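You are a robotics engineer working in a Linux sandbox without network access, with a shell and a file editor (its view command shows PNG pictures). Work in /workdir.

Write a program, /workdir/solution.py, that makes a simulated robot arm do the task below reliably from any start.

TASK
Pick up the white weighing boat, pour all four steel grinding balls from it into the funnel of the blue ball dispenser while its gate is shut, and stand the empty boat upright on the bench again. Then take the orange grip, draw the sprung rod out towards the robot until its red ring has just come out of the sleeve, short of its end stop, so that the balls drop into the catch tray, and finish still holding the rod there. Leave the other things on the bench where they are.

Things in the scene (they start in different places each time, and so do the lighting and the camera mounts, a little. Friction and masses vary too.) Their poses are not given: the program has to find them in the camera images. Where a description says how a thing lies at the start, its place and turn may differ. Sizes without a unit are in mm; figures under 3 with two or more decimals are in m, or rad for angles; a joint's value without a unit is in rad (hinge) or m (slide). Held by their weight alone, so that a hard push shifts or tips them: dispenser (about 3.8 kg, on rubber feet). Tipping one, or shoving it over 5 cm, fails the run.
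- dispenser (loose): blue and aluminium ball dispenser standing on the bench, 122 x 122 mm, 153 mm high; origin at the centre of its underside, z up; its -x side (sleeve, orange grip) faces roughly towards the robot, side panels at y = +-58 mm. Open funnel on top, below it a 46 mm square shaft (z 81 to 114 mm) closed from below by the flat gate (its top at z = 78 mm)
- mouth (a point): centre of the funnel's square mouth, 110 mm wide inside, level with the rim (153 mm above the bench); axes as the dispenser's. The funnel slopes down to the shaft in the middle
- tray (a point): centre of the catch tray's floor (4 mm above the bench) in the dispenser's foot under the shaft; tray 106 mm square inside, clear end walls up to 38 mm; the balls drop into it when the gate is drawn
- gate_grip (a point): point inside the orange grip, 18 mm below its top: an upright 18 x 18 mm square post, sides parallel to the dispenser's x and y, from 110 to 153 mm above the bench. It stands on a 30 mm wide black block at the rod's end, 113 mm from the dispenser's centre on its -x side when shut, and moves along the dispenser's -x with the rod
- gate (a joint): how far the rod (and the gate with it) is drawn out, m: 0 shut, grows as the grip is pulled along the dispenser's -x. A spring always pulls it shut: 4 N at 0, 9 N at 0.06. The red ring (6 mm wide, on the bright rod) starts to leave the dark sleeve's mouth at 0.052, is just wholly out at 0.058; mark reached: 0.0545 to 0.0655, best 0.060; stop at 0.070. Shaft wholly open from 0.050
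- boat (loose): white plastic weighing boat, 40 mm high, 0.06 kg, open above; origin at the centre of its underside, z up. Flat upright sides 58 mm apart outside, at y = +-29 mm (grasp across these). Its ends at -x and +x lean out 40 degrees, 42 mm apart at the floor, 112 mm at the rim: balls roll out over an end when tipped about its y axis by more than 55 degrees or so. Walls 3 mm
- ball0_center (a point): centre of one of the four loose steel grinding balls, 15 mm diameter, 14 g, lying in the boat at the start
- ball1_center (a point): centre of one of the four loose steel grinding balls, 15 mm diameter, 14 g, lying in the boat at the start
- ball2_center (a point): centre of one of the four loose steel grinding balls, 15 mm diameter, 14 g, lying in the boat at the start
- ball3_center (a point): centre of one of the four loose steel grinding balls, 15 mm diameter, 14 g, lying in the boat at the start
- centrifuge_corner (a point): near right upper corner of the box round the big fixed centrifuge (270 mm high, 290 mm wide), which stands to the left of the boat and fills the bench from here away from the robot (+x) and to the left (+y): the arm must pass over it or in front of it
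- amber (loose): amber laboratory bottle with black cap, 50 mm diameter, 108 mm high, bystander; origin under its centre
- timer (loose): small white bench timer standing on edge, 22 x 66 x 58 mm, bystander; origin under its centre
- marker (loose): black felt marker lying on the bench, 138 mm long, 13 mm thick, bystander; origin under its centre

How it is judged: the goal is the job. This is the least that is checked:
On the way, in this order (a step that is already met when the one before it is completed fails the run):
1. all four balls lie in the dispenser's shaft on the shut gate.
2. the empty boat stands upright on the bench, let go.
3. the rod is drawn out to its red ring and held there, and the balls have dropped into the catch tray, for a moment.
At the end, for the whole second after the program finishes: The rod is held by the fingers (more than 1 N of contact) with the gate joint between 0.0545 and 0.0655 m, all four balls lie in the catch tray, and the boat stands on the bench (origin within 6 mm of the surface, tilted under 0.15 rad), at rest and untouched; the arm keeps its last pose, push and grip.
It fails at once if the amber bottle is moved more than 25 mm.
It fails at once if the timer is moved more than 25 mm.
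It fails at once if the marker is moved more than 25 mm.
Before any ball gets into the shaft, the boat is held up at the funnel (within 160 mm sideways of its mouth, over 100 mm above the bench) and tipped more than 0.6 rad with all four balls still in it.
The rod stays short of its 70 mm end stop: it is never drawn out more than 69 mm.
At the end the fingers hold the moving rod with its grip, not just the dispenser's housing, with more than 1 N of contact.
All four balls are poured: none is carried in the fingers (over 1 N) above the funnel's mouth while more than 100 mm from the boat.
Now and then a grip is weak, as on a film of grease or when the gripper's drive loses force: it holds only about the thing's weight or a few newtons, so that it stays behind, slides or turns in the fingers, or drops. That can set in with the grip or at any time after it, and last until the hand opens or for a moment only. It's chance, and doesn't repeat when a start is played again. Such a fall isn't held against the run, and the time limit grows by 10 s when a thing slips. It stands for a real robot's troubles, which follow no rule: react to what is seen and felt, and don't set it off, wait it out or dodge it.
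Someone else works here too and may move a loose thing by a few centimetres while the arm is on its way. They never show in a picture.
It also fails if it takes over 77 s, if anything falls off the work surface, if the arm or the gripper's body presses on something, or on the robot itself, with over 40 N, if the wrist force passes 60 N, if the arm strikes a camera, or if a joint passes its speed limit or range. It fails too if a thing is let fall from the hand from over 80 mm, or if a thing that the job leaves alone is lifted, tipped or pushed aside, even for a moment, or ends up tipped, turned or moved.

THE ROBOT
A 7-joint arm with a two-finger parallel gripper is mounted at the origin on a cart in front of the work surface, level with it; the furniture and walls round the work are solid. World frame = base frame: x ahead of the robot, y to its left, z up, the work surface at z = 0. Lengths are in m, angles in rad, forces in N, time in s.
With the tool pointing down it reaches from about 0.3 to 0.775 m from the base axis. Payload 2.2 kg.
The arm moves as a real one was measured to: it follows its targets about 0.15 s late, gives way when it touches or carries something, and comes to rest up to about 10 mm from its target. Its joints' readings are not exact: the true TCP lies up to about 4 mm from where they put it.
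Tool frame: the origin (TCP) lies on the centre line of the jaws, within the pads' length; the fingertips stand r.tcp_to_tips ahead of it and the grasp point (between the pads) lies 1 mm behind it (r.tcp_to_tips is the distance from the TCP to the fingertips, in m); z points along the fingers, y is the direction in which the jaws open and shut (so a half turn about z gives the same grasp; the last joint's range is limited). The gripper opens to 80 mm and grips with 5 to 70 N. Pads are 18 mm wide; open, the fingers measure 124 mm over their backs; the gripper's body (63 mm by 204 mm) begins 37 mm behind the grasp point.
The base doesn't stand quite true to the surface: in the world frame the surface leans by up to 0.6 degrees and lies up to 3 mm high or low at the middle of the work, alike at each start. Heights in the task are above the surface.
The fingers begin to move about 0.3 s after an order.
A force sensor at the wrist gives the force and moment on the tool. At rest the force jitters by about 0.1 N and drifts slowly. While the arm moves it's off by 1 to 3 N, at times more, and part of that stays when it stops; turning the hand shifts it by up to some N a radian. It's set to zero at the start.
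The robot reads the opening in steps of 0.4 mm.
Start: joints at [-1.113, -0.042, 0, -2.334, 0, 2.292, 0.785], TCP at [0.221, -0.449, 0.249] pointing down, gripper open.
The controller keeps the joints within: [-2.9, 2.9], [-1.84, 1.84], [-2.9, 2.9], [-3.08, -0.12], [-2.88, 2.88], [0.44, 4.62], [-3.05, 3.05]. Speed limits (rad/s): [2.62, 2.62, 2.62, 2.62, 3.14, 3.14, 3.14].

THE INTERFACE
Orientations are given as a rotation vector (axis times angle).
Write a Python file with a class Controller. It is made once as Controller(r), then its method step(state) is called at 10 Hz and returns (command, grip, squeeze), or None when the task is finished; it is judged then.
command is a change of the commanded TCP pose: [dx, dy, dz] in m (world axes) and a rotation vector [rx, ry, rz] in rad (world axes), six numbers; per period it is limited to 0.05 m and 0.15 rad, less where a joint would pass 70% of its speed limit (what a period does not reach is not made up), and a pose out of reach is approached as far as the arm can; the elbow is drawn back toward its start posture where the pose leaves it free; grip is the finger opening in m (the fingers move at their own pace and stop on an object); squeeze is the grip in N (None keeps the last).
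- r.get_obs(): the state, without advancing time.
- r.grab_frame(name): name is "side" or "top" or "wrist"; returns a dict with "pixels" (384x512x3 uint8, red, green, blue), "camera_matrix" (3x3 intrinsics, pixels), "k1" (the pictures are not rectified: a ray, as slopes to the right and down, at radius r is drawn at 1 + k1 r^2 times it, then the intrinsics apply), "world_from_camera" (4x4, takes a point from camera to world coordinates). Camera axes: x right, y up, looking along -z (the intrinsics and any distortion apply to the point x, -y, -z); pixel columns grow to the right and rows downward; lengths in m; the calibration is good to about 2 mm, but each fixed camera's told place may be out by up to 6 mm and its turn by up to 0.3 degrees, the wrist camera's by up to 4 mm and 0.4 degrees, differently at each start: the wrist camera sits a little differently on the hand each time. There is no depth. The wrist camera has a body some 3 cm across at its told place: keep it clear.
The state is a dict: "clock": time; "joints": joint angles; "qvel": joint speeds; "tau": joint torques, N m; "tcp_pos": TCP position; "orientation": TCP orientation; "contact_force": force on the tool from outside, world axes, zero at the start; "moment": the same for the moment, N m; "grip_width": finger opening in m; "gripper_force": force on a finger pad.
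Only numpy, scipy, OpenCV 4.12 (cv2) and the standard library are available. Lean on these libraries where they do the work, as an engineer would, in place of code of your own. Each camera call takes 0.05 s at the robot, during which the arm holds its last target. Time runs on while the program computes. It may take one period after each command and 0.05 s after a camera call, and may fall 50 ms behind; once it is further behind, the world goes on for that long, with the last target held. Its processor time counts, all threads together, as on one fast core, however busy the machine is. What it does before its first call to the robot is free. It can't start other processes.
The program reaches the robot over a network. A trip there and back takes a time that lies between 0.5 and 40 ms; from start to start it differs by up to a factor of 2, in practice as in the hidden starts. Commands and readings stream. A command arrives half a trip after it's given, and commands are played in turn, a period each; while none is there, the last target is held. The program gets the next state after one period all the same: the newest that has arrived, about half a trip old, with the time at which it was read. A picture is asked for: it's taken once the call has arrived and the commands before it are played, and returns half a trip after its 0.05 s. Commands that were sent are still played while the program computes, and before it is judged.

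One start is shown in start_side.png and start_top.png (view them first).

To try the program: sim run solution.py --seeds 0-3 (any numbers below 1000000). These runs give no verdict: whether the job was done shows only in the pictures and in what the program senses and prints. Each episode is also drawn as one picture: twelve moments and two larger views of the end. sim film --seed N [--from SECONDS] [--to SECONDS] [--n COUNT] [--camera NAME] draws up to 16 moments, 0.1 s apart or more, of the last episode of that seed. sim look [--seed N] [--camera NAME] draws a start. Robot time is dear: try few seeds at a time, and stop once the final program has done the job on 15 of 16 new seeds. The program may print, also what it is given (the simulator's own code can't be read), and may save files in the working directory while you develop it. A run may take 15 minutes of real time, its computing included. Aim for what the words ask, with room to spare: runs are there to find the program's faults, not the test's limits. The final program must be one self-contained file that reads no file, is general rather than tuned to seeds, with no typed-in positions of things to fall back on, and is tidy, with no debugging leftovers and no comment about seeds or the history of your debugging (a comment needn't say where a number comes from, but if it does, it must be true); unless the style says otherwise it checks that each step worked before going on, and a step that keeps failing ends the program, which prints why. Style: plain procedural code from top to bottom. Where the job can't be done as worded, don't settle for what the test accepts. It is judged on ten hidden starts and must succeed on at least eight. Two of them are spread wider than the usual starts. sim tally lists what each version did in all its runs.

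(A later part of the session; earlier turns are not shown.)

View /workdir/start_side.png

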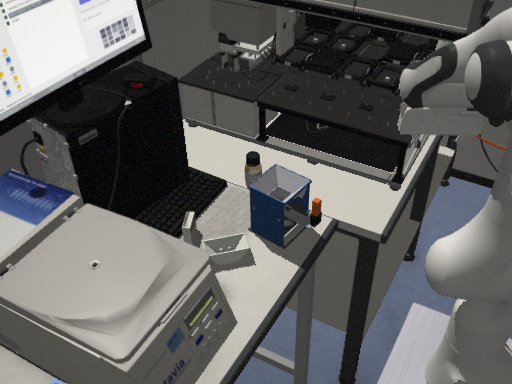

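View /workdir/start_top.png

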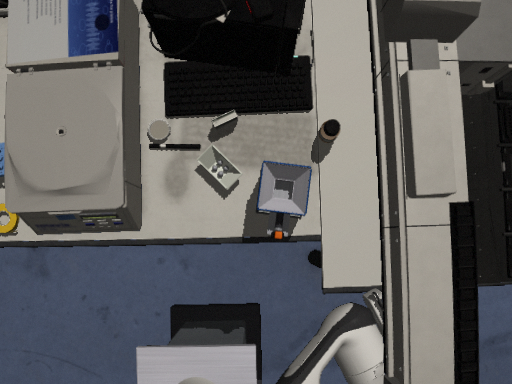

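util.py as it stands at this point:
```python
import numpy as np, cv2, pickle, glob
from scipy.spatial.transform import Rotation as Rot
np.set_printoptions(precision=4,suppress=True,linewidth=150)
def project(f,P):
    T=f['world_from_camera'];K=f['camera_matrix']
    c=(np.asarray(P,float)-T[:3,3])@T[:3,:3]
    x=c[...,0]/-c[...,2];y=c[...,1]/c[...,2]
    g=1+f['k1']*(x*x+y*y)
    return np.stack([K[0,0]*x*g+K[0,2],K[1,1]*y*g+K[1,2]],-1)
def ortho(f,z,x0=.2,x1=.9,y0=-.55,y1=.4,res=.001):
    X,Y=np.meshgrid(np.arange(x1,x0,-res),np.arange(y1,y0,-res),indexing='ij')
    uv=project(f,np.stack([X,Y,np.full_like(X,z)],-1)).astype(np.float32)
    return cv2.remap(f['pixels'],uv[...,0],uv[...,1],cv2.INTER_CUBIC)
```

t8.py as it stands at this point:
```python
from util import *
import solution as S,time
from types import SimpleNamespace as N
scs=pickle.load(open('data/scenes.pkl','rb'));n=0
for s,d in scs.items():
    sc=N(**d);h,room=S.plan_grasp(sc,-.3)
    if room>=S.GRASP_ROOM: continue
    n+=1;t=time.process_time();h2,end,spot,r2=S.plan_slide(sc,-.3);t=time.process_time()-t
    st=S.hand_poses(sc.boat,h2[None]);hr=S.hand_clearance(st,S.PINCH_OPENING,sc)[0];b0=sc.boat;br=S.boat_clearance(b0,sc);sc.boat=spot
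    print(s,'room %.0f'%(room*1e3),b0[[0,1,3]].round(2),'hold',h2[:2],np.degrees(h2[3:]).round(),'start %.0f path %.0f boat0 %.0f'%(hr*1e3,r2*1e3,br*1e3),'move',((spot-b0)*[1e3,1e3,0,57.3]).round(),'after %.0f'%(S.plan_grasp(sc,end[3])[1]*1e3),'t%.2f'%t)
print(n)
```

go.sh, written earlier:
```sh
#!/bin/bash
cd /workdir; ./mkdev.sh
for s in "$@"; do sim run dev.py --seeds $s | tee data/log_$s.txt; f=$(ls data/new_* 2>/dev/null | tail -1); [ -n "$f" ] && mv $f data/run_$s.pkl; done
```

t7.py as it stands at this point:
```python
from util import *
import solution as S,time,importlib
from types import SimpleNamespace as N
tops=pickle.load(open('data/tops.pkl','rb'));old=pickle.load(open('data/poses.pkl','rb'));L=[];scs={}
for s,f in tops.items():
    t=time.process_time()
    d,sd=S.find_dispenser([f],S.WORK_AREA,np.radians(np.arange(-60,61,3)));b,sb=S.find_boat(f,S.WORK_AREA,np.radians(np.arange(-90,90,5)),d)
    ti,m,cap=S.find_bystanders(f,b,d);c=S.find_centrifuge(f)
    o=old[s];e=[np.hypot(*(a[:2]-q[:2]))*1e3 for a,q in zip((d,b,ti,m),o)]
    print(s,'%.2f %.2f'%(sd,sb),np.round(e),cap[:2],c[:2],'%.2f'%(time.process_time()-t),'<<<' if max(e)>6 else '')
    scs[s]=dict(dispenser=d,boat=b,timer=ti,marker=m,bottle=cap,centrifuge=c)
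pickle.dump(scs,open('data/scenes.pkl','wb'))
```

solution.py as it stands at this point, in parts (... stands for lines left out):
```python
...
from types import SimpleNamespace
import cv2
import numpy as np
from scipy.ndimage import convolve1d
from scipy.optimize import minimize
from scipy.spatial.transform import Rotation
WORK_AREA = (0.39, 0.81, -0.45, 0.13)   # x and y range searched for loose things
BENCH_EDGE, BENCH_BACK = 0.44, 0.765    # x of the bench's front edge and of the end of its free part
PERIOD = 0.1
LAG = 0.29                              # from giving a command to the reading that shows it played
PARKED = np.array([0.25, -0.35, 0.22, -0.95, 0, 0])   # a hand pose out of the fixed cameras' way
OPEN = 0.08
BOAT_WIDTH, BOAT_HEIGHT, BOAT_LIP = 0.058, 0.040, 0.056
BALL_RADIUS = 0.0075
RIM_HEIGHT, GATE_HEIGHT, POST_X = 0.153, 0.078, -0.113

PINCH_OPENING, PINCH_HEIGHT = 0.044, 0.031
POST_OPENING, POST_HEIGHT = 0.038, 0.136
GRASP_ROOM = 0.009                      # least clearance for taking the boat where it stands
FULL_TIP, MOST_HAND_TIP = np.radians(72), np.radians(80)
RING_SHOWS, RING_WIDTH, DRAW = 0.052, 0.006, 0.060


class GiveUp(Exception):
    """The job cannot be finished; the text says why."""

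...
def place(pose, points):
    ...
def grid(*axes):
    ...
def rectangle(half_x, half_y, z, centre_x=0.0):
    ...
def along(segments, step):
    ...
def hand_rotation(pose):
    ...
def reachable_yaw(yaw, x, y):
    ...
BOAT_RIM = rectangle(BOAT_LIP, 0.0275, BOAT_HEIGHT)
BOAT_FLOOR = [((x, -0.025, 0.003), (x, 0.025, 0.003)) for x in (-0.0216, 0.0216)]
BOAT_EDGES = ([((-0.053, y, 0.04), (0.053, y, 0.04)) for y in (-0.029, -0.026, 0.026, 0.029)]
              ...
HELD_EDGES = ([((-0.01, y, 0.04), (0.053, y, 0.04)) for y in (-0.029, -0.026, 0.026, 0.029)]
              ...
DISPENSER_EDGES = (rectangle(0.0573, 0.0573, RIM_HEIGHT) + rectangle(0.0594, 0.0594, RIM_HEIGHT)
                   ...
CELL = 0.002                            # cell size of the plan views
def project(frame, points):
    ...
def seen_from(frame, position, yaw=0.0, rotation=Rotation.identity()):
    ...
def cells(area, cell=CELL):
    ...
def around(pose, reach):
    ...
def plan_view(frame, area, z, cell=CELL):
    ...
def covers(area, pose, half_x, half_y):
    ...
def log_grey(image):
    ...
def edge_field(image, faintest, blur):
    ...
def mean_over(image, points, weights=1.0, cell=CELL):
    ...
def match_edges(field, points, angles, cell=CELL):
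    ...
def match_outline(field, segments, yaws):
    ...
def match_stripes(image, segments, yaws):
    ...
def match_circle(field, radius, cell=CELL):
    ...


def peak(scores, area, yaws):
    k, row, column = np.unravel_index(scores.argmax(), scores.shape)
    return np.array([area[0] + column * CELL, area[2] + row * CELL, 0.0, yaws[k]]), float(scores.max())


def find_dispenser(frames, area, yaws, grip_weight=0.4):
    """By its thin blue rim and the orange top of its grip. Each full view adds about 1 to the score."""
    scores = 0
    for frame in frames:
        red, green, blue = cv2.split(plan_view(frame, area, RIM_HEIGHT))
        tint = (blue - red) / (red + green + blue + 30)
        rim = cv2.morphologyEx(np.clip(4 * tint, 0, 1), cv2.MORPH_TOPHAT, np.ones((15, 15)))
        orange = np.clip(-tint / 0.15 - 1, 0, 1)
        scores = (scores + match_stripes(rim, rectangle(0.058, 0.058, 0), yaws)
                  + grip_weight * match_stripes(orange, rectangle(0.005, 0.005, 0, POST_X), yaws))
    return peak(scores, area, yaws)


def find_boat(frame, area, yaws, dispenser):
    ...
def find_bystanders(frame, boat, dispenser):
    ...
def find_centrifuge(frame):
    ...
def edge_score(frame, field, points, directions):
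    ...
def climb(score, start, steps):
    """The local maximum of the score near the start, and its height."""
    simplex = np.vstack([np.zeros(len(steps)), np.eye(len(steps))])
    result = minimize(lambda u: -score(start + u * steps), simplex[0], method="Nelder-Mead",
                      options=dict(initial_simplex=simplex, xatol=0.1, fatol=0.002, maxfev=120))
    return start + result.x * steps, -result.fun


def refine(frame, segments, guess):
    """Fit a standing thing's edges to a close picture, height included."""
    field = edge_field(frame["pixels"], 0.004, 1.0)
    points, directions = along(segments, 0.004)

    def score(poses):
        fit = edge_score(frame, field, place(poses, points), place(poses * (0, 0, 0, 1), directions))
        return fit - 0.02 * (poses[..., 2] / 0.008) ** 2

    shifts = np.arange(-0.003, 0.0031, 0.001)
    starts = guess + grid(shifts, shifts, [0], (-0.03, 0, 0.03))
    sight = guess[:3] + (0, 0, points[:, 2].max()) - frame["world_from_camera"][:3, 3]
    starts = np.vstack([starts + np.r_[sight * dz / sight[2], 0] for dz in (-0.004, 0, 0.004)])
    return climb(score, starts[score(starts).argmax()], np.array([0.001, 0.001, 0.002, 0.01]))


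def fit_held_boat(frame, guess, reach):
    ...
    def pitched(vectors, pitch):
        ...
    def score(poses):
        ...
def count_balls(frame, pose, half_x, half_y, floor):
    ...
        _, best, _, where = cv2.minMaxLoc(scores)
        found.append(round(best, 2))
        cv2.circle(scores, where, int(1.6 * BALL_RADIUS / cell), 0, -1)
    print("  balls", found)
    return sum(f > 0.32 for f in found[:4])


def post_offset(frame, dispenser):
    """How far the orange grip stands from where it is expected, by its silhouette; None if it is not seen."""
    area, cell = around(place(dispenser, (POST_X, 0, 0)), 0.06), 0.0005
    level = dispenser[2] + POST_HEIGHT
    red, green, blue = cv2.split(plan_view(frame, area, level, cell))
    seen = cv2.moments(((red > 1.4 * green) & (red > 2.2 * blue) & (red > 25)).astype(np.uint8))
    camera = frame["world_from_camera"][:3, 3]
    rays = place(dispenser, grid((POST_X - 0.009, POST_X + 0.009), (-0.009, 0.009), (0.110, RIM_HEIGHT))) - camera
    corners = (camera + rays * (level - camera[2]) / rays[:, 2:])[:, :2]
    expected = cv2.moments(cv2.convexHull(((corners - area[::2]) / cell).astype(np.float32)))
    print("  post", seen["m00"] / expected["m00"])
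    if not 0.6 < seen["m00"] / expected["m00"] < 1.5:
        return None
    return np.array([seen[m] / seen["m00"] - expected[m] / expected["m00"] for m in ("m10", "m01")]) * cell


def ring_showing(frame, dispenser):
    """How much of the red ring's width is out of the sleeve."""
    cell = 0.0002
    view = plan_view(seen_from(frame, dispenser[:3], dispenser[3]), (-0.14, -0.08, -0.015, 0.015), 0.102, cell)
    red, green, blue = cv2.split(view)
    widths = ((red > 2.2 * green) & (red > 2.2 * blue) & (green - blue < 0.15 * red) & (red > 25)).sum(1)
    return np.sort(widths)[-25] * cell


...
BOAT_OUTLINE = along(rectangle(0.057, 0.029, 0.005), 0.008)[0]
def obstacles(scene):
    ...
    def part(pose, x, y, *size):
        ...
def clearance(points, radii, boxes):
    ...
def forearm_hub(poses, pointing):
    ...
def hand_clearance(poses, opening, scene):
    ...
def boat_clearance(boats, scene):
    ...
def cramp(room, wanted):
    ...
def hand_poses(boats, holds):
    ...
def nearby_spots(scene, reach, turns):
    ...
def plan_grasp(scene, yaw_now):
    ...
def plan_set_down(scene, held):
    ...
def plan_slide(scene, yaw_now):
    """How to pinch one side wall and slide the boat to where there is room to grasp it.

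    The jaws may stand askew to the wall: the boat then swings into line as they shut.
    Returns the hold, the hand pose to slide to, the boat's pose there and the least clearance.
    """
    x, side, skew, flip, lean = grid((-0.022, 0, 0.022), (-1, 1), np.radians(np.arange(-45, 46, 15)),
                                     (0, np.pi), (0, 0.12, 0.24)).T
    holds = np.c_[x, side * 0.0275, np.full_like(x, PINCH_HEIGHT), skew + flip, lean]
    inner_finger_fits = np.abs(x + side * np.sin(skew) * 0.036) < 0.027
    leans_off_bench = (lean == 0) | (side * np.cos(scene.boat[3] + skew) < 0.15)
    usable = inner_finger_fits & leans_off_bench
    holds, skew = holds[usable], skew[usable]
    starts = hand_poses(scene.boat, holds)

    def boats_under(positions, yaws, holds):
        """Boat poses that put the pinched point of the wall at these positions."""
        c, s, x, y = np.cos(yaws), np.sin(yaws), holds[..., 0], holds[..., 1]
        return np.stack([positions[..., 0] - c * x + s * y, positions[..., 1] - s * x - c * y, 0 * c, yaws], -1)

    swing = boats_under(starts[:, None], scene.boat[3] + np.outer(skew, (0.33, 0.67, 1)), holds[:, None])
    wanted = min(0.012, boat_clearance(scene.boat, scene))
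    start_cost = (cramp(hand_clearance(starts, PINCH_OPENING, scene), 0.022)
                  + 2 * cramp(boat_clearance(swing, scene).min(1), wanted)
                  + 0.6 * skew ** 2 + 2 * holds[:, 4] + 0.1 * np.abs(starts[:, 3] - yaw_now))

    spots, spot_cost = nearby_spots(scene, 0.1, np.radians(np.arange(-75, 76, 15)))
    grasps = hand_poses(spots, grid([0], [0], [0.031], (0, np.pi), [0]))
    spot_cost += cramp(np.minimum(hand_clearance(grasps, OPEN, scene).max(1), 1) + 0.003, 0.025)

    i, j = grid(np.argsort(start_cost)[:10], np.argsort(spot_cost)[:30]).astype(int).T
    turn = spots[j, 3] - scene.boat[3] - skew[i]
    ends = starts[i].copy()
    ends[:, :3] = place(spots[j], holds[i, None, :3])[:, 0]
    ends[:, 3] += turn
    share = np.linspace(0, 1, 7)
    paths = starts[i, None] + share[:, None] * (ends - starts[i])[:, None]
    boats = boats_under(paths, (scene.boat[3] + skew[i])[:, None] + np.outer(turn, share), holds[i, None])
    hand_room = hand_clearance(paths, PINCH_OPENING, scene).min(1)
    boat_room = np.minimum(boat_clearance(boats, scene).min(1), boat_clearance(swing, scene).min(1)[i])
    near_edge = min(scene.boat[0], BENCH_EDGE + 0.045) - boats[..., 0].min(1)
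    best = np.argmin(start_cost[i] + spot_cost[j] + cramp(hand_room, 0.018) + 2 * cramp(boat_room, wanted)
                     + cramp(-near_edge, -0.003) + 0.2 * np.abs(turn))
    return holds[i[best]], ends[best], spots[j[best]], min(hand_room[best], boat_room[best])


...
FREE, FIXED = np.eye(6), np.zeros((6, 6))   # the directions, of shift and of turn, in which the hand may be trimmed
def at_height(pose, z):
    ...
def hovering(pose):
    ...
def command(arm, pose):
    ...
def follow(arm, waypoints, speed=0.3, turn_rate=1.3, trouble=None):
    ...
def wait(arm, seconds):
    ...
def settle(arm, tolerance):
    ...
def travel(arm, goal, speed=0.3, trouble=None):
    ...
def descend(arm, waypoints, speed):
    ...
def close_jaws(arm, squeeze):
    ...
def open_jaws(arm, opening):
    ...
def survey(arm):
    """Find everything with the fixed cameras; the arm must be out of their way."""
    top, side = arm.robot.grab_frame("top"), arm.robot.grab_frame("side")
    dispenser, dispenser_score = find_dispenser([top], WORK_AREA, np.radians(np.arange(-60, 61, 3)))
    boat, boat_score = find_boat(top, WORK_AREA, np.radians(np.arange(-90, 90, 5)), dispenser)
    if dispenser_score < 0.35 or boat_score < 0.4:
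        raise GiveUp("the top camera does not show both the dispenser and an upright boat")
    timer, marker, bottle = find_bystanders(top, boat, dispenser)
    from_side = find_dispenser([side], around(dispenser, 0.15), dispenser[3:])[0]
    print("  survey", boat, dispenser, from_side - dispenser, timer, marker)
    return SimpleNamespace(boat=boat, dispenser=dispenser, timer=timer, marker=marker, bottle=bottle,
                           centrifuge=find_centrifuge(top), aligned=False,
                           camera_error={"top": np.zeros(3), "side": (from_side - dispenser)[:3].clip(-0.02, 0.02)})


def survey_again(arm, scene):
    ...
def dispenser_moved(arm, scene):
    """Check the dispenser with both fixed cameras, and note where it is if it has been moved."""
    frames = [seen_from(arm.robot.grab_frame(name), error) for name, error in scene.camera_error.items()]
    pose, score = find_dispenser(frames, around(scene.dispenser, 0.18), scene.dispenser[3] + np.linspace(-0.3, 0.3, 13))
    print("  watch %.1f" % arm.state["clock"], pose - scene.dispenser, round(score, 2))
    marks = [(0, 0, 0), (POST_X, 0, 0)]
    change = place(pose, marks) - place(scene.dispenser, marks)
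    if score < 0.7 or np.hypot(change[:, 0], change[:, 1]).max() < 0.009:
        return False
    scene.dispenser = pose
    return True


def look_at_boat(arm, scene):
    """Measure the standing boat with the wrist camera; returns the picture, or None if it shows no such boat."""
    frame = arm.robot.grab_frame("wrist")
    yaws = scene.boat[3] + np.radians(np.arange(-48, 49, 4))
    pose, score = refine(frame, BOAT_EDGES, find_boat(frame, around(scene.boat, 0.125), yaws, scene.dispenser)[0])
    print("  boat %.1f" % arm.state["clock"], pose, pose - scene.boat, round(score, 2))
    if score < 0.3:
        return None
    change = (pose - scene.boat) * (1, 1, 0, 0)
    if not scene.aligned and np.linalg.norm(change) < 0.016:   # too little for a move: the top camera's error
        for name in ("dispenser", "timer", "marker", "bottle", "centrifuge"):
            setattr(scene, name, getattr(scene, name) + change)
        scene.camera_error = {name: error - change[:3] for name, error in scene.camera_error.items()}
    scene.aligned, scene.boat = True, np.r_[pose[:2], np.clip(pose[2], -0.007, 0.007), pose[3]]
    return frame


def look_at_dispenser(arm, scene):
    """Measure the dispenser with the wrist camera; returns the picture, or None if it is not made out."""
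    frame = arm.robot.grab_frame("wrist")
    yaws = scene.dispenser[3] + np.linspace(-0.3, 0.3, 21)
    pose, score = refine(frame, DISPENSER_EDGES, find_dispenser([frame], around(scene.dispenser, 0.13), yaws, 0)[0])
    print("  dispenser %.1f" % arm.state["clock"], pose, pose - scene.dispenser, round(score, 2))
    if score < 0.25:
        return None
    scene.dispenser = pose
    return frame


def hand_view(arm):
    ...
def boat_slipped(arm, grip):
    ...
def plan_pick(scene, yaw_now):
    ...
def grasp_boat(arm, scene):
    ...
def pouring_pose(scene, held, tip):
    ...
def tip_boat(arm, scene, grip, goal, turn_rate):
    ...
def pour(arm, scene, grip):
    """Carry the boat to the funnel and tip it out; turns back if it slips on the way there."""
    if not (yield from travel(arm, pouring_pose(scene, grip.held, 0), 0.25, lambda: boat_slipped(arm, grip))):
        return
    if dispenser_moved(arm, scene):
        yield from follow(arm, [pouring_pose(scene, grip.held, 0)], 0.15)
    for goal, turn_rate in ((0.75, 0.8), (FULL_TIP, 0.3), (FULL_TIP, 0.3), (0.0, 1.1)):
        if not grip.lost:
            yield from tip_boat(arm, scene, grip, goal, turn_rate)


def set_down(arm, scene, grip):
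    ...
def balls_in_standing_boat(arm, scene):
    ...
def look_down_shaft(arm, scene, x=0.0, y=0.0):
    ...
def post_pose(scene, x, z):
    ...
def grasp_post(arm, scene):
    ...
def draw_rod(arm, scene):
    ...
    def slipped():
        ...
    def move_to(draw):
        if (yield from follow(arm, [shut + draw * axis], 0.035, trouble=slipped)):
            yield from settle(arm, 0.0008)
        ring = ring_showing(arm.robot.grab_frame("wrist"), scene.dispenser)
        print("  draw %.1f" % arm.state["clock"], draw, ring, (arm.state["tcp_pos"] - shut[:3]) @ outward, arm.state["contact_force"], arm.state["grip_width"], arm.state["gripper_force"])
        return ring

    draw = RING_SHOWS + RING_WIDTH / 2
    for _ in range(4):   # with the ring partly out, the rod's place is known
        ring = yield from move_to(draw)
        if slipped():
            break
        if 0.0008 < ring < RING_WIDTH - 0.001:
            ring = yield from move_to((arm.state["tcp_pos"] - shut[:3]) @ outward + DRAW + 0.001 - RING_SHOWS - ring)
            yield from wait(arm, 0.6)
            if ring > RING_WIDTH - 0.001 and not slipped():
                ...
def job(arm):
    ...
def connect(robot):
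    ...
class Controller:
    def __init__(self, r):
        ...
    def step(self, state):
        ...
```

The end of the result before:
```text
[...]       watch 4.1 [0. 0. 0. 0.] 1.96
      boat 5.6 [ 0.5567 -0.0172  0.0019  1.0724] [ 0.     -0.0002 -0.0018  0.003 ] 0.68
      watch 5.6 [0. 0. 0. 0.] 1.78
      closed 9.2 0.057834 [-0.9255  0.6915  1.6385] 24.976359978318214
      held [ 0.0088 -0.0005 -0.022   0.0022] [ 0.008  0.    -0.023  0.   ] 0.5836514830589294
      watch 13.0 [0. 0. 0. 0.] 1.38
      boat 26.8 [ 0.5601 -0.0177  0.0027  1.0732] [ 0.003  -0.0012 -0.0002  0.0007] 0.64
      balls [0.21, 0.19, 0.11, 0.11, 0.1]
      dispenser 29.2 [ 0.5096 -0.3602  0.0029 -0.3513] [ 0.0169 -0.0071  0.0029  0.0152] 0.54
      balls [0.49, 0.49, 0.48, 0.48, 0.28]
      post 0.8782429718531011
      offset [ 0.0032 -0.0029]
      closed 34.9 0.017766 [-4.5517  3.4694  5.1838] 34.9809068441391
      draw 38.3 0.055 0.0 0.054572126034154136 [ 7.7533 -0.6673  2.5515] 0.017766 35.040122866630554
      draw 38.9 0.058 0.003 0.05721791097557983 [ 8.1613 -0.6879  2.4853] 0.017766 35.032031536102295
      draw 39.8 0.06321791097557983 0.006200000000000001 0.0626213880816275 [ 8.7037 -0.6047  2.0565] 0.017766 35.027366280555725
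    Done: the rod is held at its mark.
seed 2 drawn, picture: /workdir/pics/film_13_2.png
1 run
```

```bash
cd /workdir; python - <<'E'
from util import *
L=[]
for s in (66,10,20,36,16,2):
    log,fr=pickle.load(open(f'data/run_{s}.pkl','rb'))
    f=[x[2] for x in fr if x[0]=='grasp_post'] or [x[2] for x in fr if x[0]=='look_at_dispenser'][-1:]
    L.append(f[0]['pixels'][...,::-1])
    p=f[0]['pixels'][150:300,150:330].reshape(-1,3).astype(int);o=p[(p[:,0]>1.3*p[:,2])&(p[:,0]>30)];print(s,np.percentile(o,[10,50,90],axis=0).tolist(),np.percentile(o[:,0]/o[:,1],[5,50,95]),np.percentile(o[:,0]/(o[:,2]+.1),[5,50,95]))
cv2.imwrite('m.png',np.vstack([np.hstack(L[:3]),np.hstack(L[3:])]))
E
sim film --seed 2 --from 12.5 --to 17.5 --n 12 --camera side
```

View /workdir/m.png

View /workdir/pics/part_1_2.png

```text
66 [[94.0, 52.0, 31.0], [102.0, 57.0, 37.0], [137.0, 73.0, 43.0]] [1.6044 1.8507 1.9296] [1.9763 3.0841 3.6927]
10 [[103.0, 47.0, 8.0], [110.0, 53.0, 13.0], [128.0, 62.0, 23.0]] [1.5158 2.1429 2.2391] [ 1.9459  8.6777 17.6056]
20 [[107.0, 61.0, 31.0], [122.0, 73.0, 38.0], [225.0, 125.0, 53.0]] [1.4463 1.7869 1.885 ] [1.8204 3.588  5.0812]
36 [[112.0, 54.0, 11.0], [133.0, 69.0, 18.0], [170.0, 85.0, 27.0]] [1.5    2.0441 2.1296] [ 1.8468  7.7725 12.4942]
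16 [[89.0, 54.0, 39.0], [102.0, 67.0, 51.0], [117.0, 78.0, 62.5]] [1.3789 1.5526 1.6604] [1.6583 2.0321 2.372 ]
2 [[104.0, 50.0, 11.0], [131.0, 65.0, 17.0], [149.0, 78.0, 25.0]] [1.5843 2.069  2.1429] [ 2.0282  7.7901 11.8919]
picture: /workdir/pics/part_1_2.png
```

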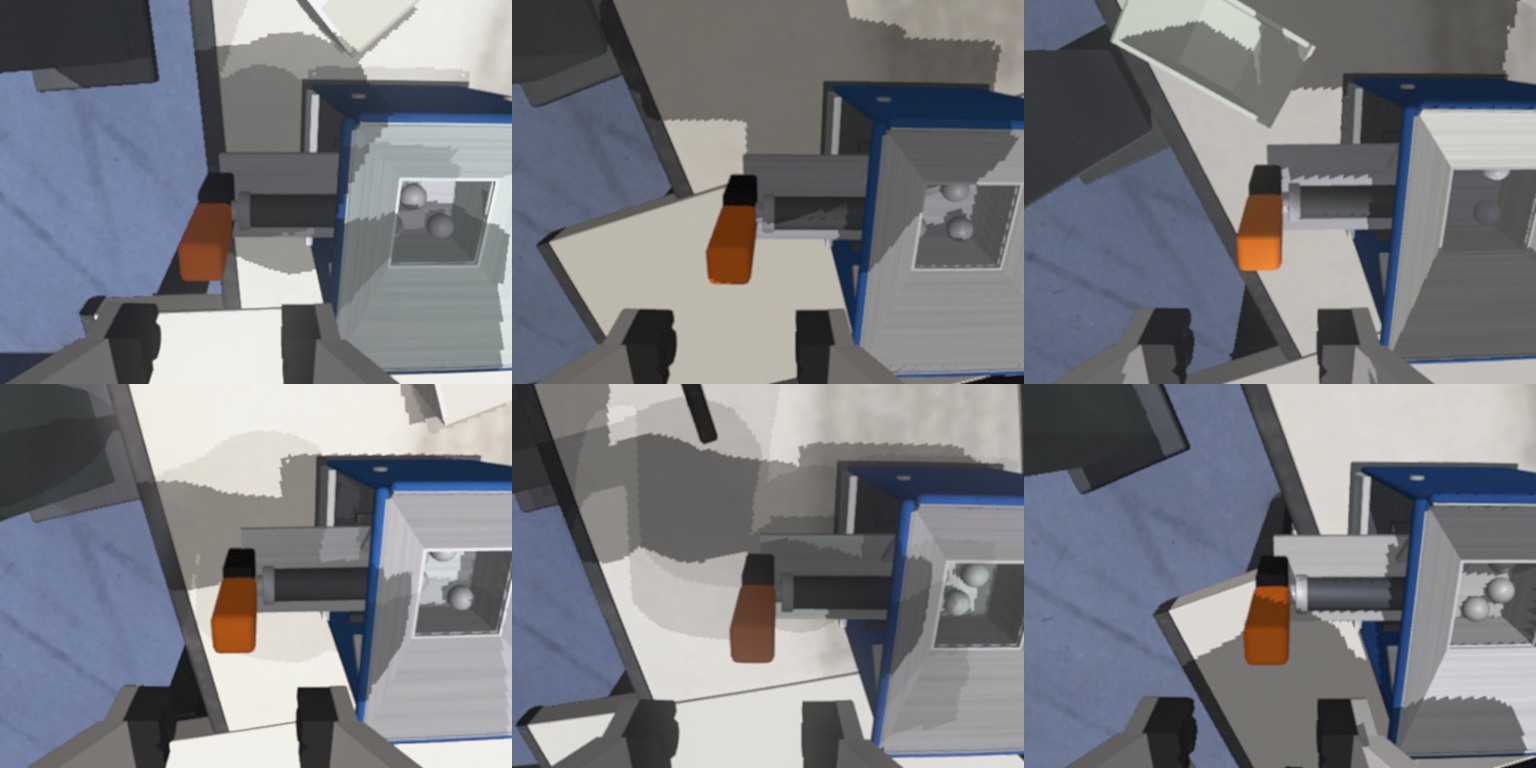

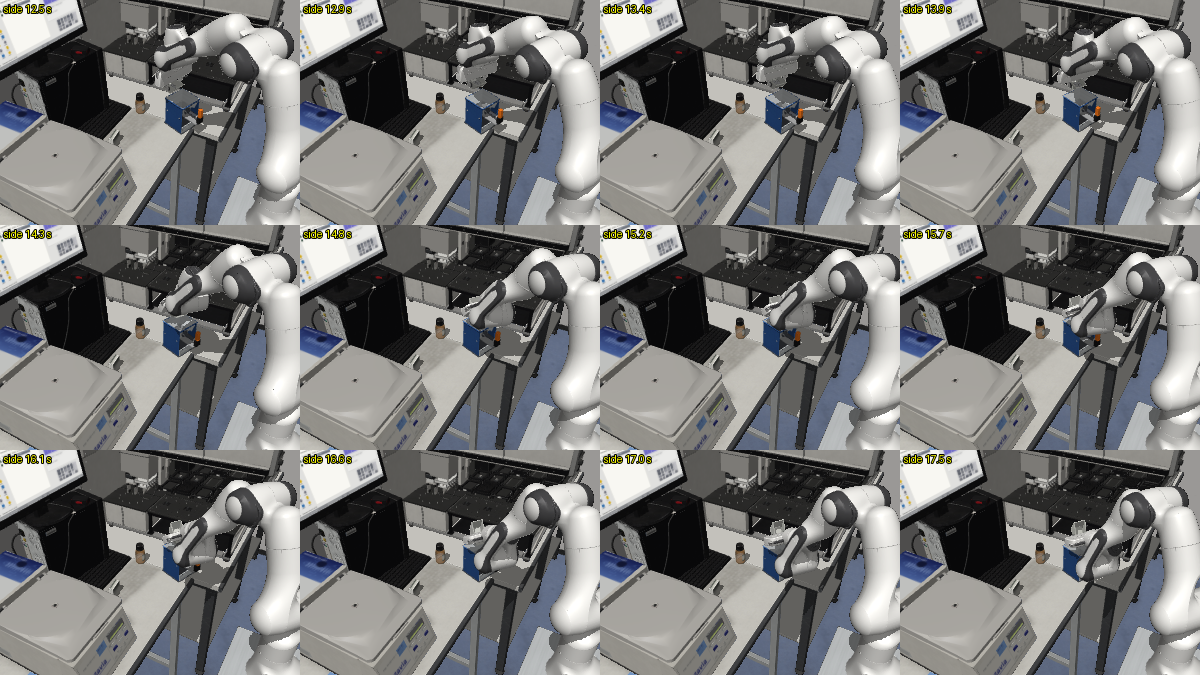

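```bash
cd /workdir; python - <<'E'
s=open('solution.py').read()
def rep(a,b):
    global s
    assert a in s,a
    s=s.replace(a,b)
rep('''    red, green, blue = cv2.split(plan_view(frame, area, level, cell))
    seen = cv2.moments(((red > 1.4 * green) & (red > 2.2 * blue) & (red > 25)).astype(np.uint8))
''','''    seen = cv2.moments(reddish(plan_view(frame, area, level, cell)).astype(np.uint8))
''')
rep('''def post_offset(''','''def reddish(image):
    """Mask of the reddest patch, cut at half its strength, as glare can wash the colours out."""
    red, green, _ = cv2.split(cv2.GaussianBlur(image, (0, 0), 1))
    redness = (red - green) / (red + 20)
    return redness > max(0.14, 0.5 * np.percentile(redness, 99.5))


def post_offset(''')
rep('''    red, green, blue = cv2.split(view)
    widths = ((red > 2.2 * green) & (red > 2.2 * blue) & (green - blue < 0.15 * red) & (red > 25)).sum(1)
    return np.sort(widths)[-25] * cell''','''    return np.sort(reddish(view).sum(1))[-25] * cell''')
rep("(-0.14, -0.08, -0.015, 0.015)","(-0.125, -0.08, -0.015, 0.015)")
rep('''def find_dispenser(frames, area, yaws, grip_weight=0.4):
    """By its thin blue rim and the orange top of its grip. Each full view adds about 1 to the score."""''','''def match_dispenser(frames, area, yaws, grip_weight=0.4):
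    """Scores for its thin blue rim and the orange top of its grip; each full view adds about 1."""''')
rep('''yaws))
    return peak(scores, area, yaws)
''','''yaws))
    return scores


def find_dispenser(frame, area, yaws, grip_weight=0.4):
    return peak(match_dispenser([frame], area, yaws, grip_weight), area, yaws)
''')
rep("find_dispenser([top]","find_dispenser(top");rep("find_dispenser([side]","find_dispenser(side");rep("find_dispenser([frame]","find_dispenser(frame")
a=s.index("    pose, score = find_dispenser(frames");b=s.index("def look_at_boat")
s=s[:a]+'''    area, yaws = around(scene.dispenser, 0.17), scene.dispenser[3] + np.linspace(-0.3, 0.3, 13)
    scores = match_dispenser(frames, area, yaws)
    pose, score = peak(scores, area, yaws)
    unmoved = scores[5:8, covers(area, scene.dispenser, 0.005, 0.005)].max()
    print("  watch %.1f" % arm.state["clock"], pose - scene.dispenser, round(score, 2), round(unmoved, 2))
    if score < max(0.35, 1.25 * unmoved):
        return False
    scene.dispenser = pose
    return True


'''+s[b:]
rep('''    if dispenser_moved(arm, scene):
        yield from follow(arm, [pouring_pose(scene, grip.held, 0)], 0.15)
    for goal, turn_rate in ((0.75, 0.8), (FULL_TIP, 0.3), (FULL_TIP, 0.3), (0.0, 1.1)):
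''','''    for start, goal, turn_rate in ((0.0, 0.7, 0.8), (0.7, FULL_TIP, 0.3)):
        if grip.lost:
            return
        if dispenser_moved(arm, scene):
            yield from follow(arm, [pouring_pose(scene, grip.held, start)], 0.1)
        yield from tip_boat(arm, scene, grip, goal, turn_rate)
    yield from wait(arm, 0.6)
    for goal, turn_rate in ((0.0, 1.1),):
''')
rep('''    for goal, turn_rate in ((0.0, 1.1),):
        if not grip.lost:
            yield from tip_boat(arm, scene, grip, goal, turn_rate)''','''    yield from tip_boat(arm, scene, grip, 0.0, 1.1)''')
rep("np.radians(72)","np.radians(70)")
rep('''    starts = np.vstack([starts + np.r_[sight * dz / sight[2], 0] for dz in (-0.004, 0, 0.004)])
    return climb(score, starts[score(starts).argmax()], np.array([0.001, 0.001, 0.002, 0.01]))''','''    levels = [starts + np.r_[sight * dz / sight[2], 0] for dz in (-0.005, -0.002, 0.001, 0.004, 0.007)]
    steps = np.array([0.0007, 0.0007, 0.0015, 0.01])
    return max((climb(score, level[score(level).argmax()], steps) for level in levels), key=lambda fit: fit[1])''')
rep("maxfev=120","maxfev=80")
rep('''    spot_cost += cramp(np.minimum(hand_clearance(grasps, OPEN, scene).max(1), 1) + 0.003, 0.025)
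''','''    room = hand_clearance(grasps, OPEN, scene).max(1)
    spot_cost += cramp(room, 0.022) + 3 * cramp(room, GRASP_ROOM + 0.008)
''')
rep("np.argsort(start_cost)[:10], np.argsort(spot_cost)[:30]","np.argsort(start_cost)[:12], np.argsort(spot_cost)[:60]")
open('solution.py','w').write(s)
E
sed -i 's/find_dispenser(\[f\]/find_dispenser(f/' t7.py t9.py; cat > t12.py <<'E'
from util import *
import solution as S,re,time
from types import SimpleNamespace as N
for s in (66,10,20,36,16,2):
    log,fr=pickle.load(open(f'data/run_{s}.pkl','rb'));d=np.array(re.search(r'dispenser [\d.]+ \[(.*?)\]',open(f'data/log_{s}.txt').read())[1].split(),float);sc=N(dispenser=d)
    x=[x for x in fr if x[0]=='look_at_dispenser'][0];t=time.process_time();S.look_at_dispenser(N(robot=N(grab_frame=lambda n:x[2]),state=x[3]),sc);print(time.process_time()-t)
    f=[x[2] for x in fr if x[0]=='grasp_post'] or [x[2] for x in fr if x[0]=='look_at_dispenser'][-1:]
    print(s,S.post_offset(f[0],sc.dispenser),[S.ring_showing(x[2],sc.dispenser) for x in fr if x[0]=='move_to'])
E
OMP_NUM_THREADS=1 python t12.py; OMP_NUM_THREADS=1 python t8.py | awk '{ if ($0 ~ /path (-|[0-9] )/ || $0 ~ /after (-|[0-9] |1[0-4])/) print }'
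```

```text
  dispenser 40.6 [ 0.5565 -0.2038  0.0021 -0.0523] [0.0002 0.0001 0.006  0.0013] 0.71
0.13757671700000002
  post 0.9296249594528576
66 [-0.0033 -0.002 ] [np.float64(0.005200000000000001), np.float64(0.0066)]
  dispenser 38.0 [ 0.5989 -0.3621  0.0017 -0.3115] [0.0001 0.0002 0.0059 0.0018] 0.72
0.14524806299999998
  post 0.9027273887802982
10 [-0.0014 -0.0036] [np.float64(0.004200000000000001), np.float64(0.0068000000000000005)]
  dispenser 44.2 [ 0.5982 -0.1873  0.0043 -0.3869] [-0.0001  0.      0.0001 -0.0004] 0.68
0.13265985199999997
  post 0.8970567153894488
20 [0.0011 0.0006] [np.float64(0.0014), np.float64(0.0034000000000000002), np.float64(0.006200000000000001)]
  dispenser 39.7 [ 0.6088 -0.1764  0.0015 -0.1736] [-0.0001  0.0001  0.      0.0005] 0.7
0.12019365500000001
  post 0.855725487249646
36 [0.0016 0.0033] [np.float64(0.0), np.float64(0.002), np.float64(0.0064)]
  dispenser 51.0 [ 0.6821 -0.2298  0.005  -0.2069] [ 0.      0.0001 -0.      0.0007] 0.62
0.11683186099999998
  post 0.8686609469563596
16 [ 0.0022 -0.002 ] []
  dispenser 29.3 [ 0.5095 -0.3602  0.0028 -0.3515] [-0.0001 -0.     -0.0001 -0.0002] 0.54
0.12722186800000013
  post 0.9092673282774916
2 [ 0.0032 -0.0029] [np.float64(0.0), np.float64(0.0032), np.float64(0.0064)]
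16 room -36 [0.63 0.04 0.17] hold [ 0.     -0.0275] [-15.  14.] start 10 path 4 boat0 23 move [-20. -60.   0. -75.] after 10 t0.07
18 room -29 [ 0.63 -0.1   0.  ] hold [-0.022   0.0275] [45.  0.] start 23 path 9 boat0 29 move [-20.  40.   0.  45.] after 22 t0.07
19 room -34 [ 0.62 -0.11 -0.52] hold [0.     0.0275] [45.  0.] start 16 path 9 boat0 27 move [20. 20.  0. 45.] after 21 t0.08
27 room -29 [0.62 0.04 0.79] hold [ 0.     -0.0275] [210.  14.] start 8 path 8 boat0 34 move [-100.  -60.    0.   60.] after 22 t0.08
36 room -37 [ 0.65 -0.05 -0.35] hold [0.     0.0275] [135.   0.] start 5 path 5 boat0 25 move [  0.  20.   0. -60.] after 22 t0.07
37 room -16 [0.52 0.04 0.09] hold [-0.022  -0.0275] [135.   0.] start 5 path 5 boat0 54 move [-20. -40.   0. -60.] after 17 t0.07
47 room -24 [ 0.63 -0.09 -1.05] hold [0.     0.0275] [-30.   0.] start 10 path 8 boat0 27 move [-20.  60.   0. -15.] after 18 t0.07
81 room -15 [ 0.5  -0.05  0.44] hold [0.     0.0275] [135.   0.] start 18 path 7 boat0 32 move [  0.  40.   0. -60.] after 17 t0.07
```

```bash
cd /workdir; sed -i 's/if 0.0008 < ring < RING_WIDTH - 0.001:/if 0.0017 < ring < RING_WIDTH - 0.0007:/; s/if ring > RING_WIDTH - 0.001 and/if ring > RING_WIDTH - 0.0007 and/' solution.py; ./go.sh 100 101 102 103 104 105 | grep -v -E '^      (hand .* 25.0$|watch|boat|survey|post|held)'
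```

```text
seed 100: ran (52.51 s, 2.64 s of it while the program computed)
  peaks (forces smoothed over 0.04 s; joint_speed as a share of its limit): {'wrist_N': 9.34, 'joint_speed': 0.54}
  printed:
      slide [0.     0.0275 0.031  2.3562 0.    ] [ 0.      0.      0.     -1.0472] 0.017684447
      slide [0.     0.0275 0.031  2.3562 0.    ] [ 0.      0.      0.     -1.0472] 0.017577205
      closed 10.4 0.003024 [-0.8423  1.7143  0.4649] 21.472541391849518
      closed 18.7 0.057834 [-0.6004  1.9927  0.2718] 25.000061988830566
      balls [0.23, 0.2, 0.19, 0.17, 0.15]
      dispenser 40.2 [ 0.622  -0.2478  0.0035 -0.379 ] [-0.0066  0.0022  0.0035 -0.0125] 0.72
      balls [0.56, 0.43, 0.38, 0.34, 0.32]
      offset [ 0.0017 -0.0027]
      closed 45.9 0.017766 [-3.5744  3.3928  4.8427] 34.99326825141907
      draw 49.1 0.055 0.0016 0.05447366496391497 [ 8.5964 -0.9201  2.2753] 0.017766 35.039716958999634
      draw 49.8 0.058 0.004 0.057364563631766764 [ 8.4919 -1.051   1.9191] 0.017766 35.02792239189148
      draw 50.6 0.06236456363176676 0.0066 0.061930539001798283 [ 9.0713 -0.9714  1.4049] 0.017766 35.02303898334503
    Done: the rod is held at its mark.
seed 100 drawn, picture: /workdir/pics/film_14_100.png
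1 run
seed 101: ran (48.35 s, 2.44 s of it while the program computed)
  peaks (forces smoothed over 0.04 s; joint_speed as a share of its limit): {'wrist_N': 10.68, 'joint_speed': 0.68}
  printed:
      slide [0.     0.0275 0.031  3.6652 0.    ] [0.     0.     0.     0.2618] 0.010999999940395355
      slide [0.     0.0275 0.031  3.6652 0.    ] [-0.02    0.      0.      0.5236] 0.013801051
      closed 8.5 0.003024 [-0.4828  0.1108  1.0753] 24.998610075563192
      closed 16.7 0.057834 [ 0.1508  0.0916 -0.2709] 24.992975257337093
      balls [0.21, 0.18, 0.17, 0.17, 0.11]
      dispenser 35.9 [ 0.5989 -0.2526  0.0041  0.1047] [-0.0035 -0.0036  0.0041 -0.    ] 0.72
      balls [0.52, 0.5, 0.48, 0.44, 0.21]
      offset [0.0027 0.0003]
      closed 41.3 0.017766 [-5.6111  0.3584  6.1792] 34.96680736541748
      draw 44.8 0.055 0.0014 0.054242701089899995 [8.4882 2.2883 4.1517] 0.017766 34.989582896232605
      draw 45.5 0.058 0.0044 0.05748683025785496 [8.7024 2.32   3.6359] 0.017766 34.98929142951965
      draw 46.4 0.062086830257854955 0.0064 0.061306896024336754 [8.7833 2.5393 3.6198] 0.017766 34.987905621528625
    Done: the rod is held at its mark.
seed 101 drawn, picture: /workdir/pics/film_15_101.png
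1 run
seed 102: ran (49.64 s, 2.58 s of it while the program computed)
  peaks (forces smoothed over 0.04 s; joint_speed as a share of its limit): {'wrist_N': 10.83, 'joint_speed': 0.61}; upsets: ['dispenser was moved 26 mm at 7.1 s']
  printed:
      slide [-0.022  -0.0275  0.031   3.1416  0.24  ] [-0.04 -0.02  0.    0.  ] 0.016217641234397888
      slide [-0.022  -0.0275  0.031   3.1416  0.24  ] [-0.04 -0.02  0.    0.  ] 0.01481159746646881
      closed 9.5 0.003024 [0.1346 0.2344 0.2317] 24.976343549787998
      closed 18.5 0.057834 [-0.3577  0.0131  1.5676] 24.999619871377945
      balls [0.2, 0.2, 0.19, 0.18, 0.1]
      dispenser 37.6 [ 0.5124 -0.2368 -0.     -0.2312] [-0.0008 -0.0012 -0.      0.0306] 0.7
      balls [0.53, 0.45, 0.44, 0.43, 0.22]
      offset [-0.0013  0.0026]
      closed 43.3 0.017766 [-6.1757  2.954   7.6172] 34.9886280298233
      draw 46.8 0.055 0.002 0.05458145351433404 [ 8.9137 -0.8136  2.6278] 0.017766 35.0220662355423
      draw 47.7 0.061581453514334056 0.0066 0.06103445502012848 [ 9.3934 -0.8355  1.9791] 0.017766 35.01403748989105
    Done: the rod is held at its mark.
seed 102 drawn, picture: /workdir/pics/film_16_102.png
1 run
seed 103: ran (43.18 s, 2.43 s of it while the program computed)
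  peaks (forces smoothed over 0.04 s; joint_speed as a share of its limit): {'wrist_N': 13.04, 'joint_speed': 0.56}; upsets: ['dispenser was moved 18 mm at 4.9 s']
  printed:
      closed 11.9 0.057834 [-0.3595  0.4703  0.4355] 24.999983981251717
      balls [0.22, 0.2, 0.19, 0.19, 0.16]
      dispenser 30.1 [ 0.6014 -0.2991  0.0029  0.0748] [ 0.0022 -0.0015  0.0029  0.0224] 0.65
      balls [0.51, 0.48, 0.4, 0.4, 0.21]
      offset [0.004 0.001]
      closed 35.7 0.017766 [-6.2916  2.5496  4.1731] 34.98879790306091
      draw 39.2 0.055 0.0 0.0537687912172091 [7.19   4.955  3.6687] 0.017766 34.99889552593231
      draw 40.0 0.058 0.0028 0.057409359163185854 [7.3009 4.5444 3.4043] 0.017766 35.000208020210266
      draw 41.2 0.06360935916318586 0.0066 0.06286917046976064 [7.8611 4.9757 3.2277] 0.017766 34.99932289123535
    Done: the rod is held at its mark.
seed 103 drawn, picture: /workdir/pics/film_17_103.png
1 run
seed 104: ran (71.17 s, 3.17 s of it while the program computed)
  peaks (forces smoothed over 0.04 s; joint_speed as a share of its limit): {'wrist_N': 9.25, 'joint_speed': 0.56}
  printed:
      slide [ 0.      0.0275  0.031  -0.5236  0.    ] [ 0.      0.02    0.     -0.7854] 0.017252859
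      slide [ 0.      0.0275  0.031  -0.5236  0.    ] [ 0.      0.02    0.     -0.7854] 0.017212521
      closed 9.3 0.003024 [-1.0368  0.0165  2.6306] 24.999972358345985
      closed 19.9 0.057834 [-1.0938  0.2187  0.1477] 25.00003471970558
      hand 20.2 [ 0.2417  0.0216 -0.3517 -1.715 ] 0.49 0.057834 5.6
    The boat has slipped in the jaws.
      hand 23.9 [ 0.0109 -0.0159  0.4345  5.5326] 0.46 0.057834 60.0
      hand 24.2 [-2.339   0.1287  2.7147 98.6043] 0.48 0.057834 60.0
    The boat has slipped in the jaws.
      hand 24.6 [ 0.0143 -0.0121  0.0699  1.0197] 0.46 0.057834 60.0
      hand 24.9 [ 0.0684 -0.0561  0.1431  0.4773] 0.46 0.057834 60.0
      hand 25.3 [ 0.0562 -0.044   0.0913 -1.7565] 0.44 0.057834 60.0
      hand 25.6 [-0.0151  0.0278  0.0536  0.278 ] 0.44 0.057834 60.0
      hand 26.0 [-0.2143 -0.0256  0.4106 11.6566] 0.49 0.057834 60.0
      hand 26.4 [-0.0566 -0.1067  0.3024  6.5447] 0.51 0.057834 60.0
      hand 26.7 [-0.0504 -0.0785  0.3445  5.9038] 0.48 0.057834 60.0
      hand 27.1 [ 0.0663 -0.0279  0.2944  2.8206] 0.51 0.057834 60.0
      balls [0.45, 0.44, 0.44, 0.43, 0.25]
      closed 37.2 0.057834 [-0.6213  0.1237  0.1676] 24.999881386756897
      balls [0.22, 0.2, 0.19, 0.19, 0.13]
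      dispenser 59.5 [ 0.5298 -0.2304  0.0039 -0.3273] [-0.0012 -0.0032  0.0039 -0.0131] 0.71
      balls [0.51, 0.42, 0.39, 0.38, 0.21]
      offset [ 0.0012 -0.0021]
      closed 65.0 0.017766 [-4.6297  2.7265  6.854 ] 34.9861603975296
      draw 68.3 0.055 0.002 0.05453641604169265 [ 7.6119 -1.8707  2.1708] 0.017766 35.04468083381653
      draw 69.2 0.06153641604169266 0.0066 0.06105538160340279 [ 8.0538 -2.3668  1.3219] 0.017766 35.03935754299164
    Done: the rod is held at its mark.
seed 104 drawn, picture: /workdir/pics/film_18_104.png
1 run
seed 105: ran (43.11 s, 1.93 s of it while the program computed)
  peaks (forces smoothed over 0.04 s; joint_speed as a share of its limit): {'wrist_N': 18.11, 'joint_speed': 0.58}; upsets: ['dispenser was moved 29 mm at 7.0 s']
  printed:
      closed 9.1 0.057834 [ 1.0981 -0.4492  2.2657] 24.993997514247894
      balls [0.28, 0.21, 0.19, 0.18, 0.18]
      dispenser 29.3 [ 0.5865 -0.1729  0.0036 -0.1116] [ 0.0037 -0.0017  0.0036 -0.0069] 0.66
      balls [0.55, 0.53, 0.53, 0.52, 0.24]
      offset [0.0037 0.0055]
      closed 35.2 0.017766 [-5.5837 -1.2783  3.2221] 34.96226370334625
      draw 38.8 0.055 0.0 0.0534402042147391 [ 7.3352 -2.1322  2.4968] 0.017766 35.069620013237
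      draw 39.5 0.058 0.0014 0.057485268989887706 [ 7.5454 -2.0151  1.9378] 0.017766 35.06680190563202
      draw 40.3 0.061000000000000006 0.0036000000000000003 0.06027860200159313 [ 7.6062 -2.2941  1.7612] 0.017766 35.05901634693146
      draw 41.1 0.06567860200159313 0.0068000000000000005 0.0649074918951482 [ 8.1815 -2.1854  1.5209] 0.017766 35.051652789115906
    Done: the rod is held at its mark.
seed 105 drawn, picture: /workdir/pics/film_19_105.png
1 run
```

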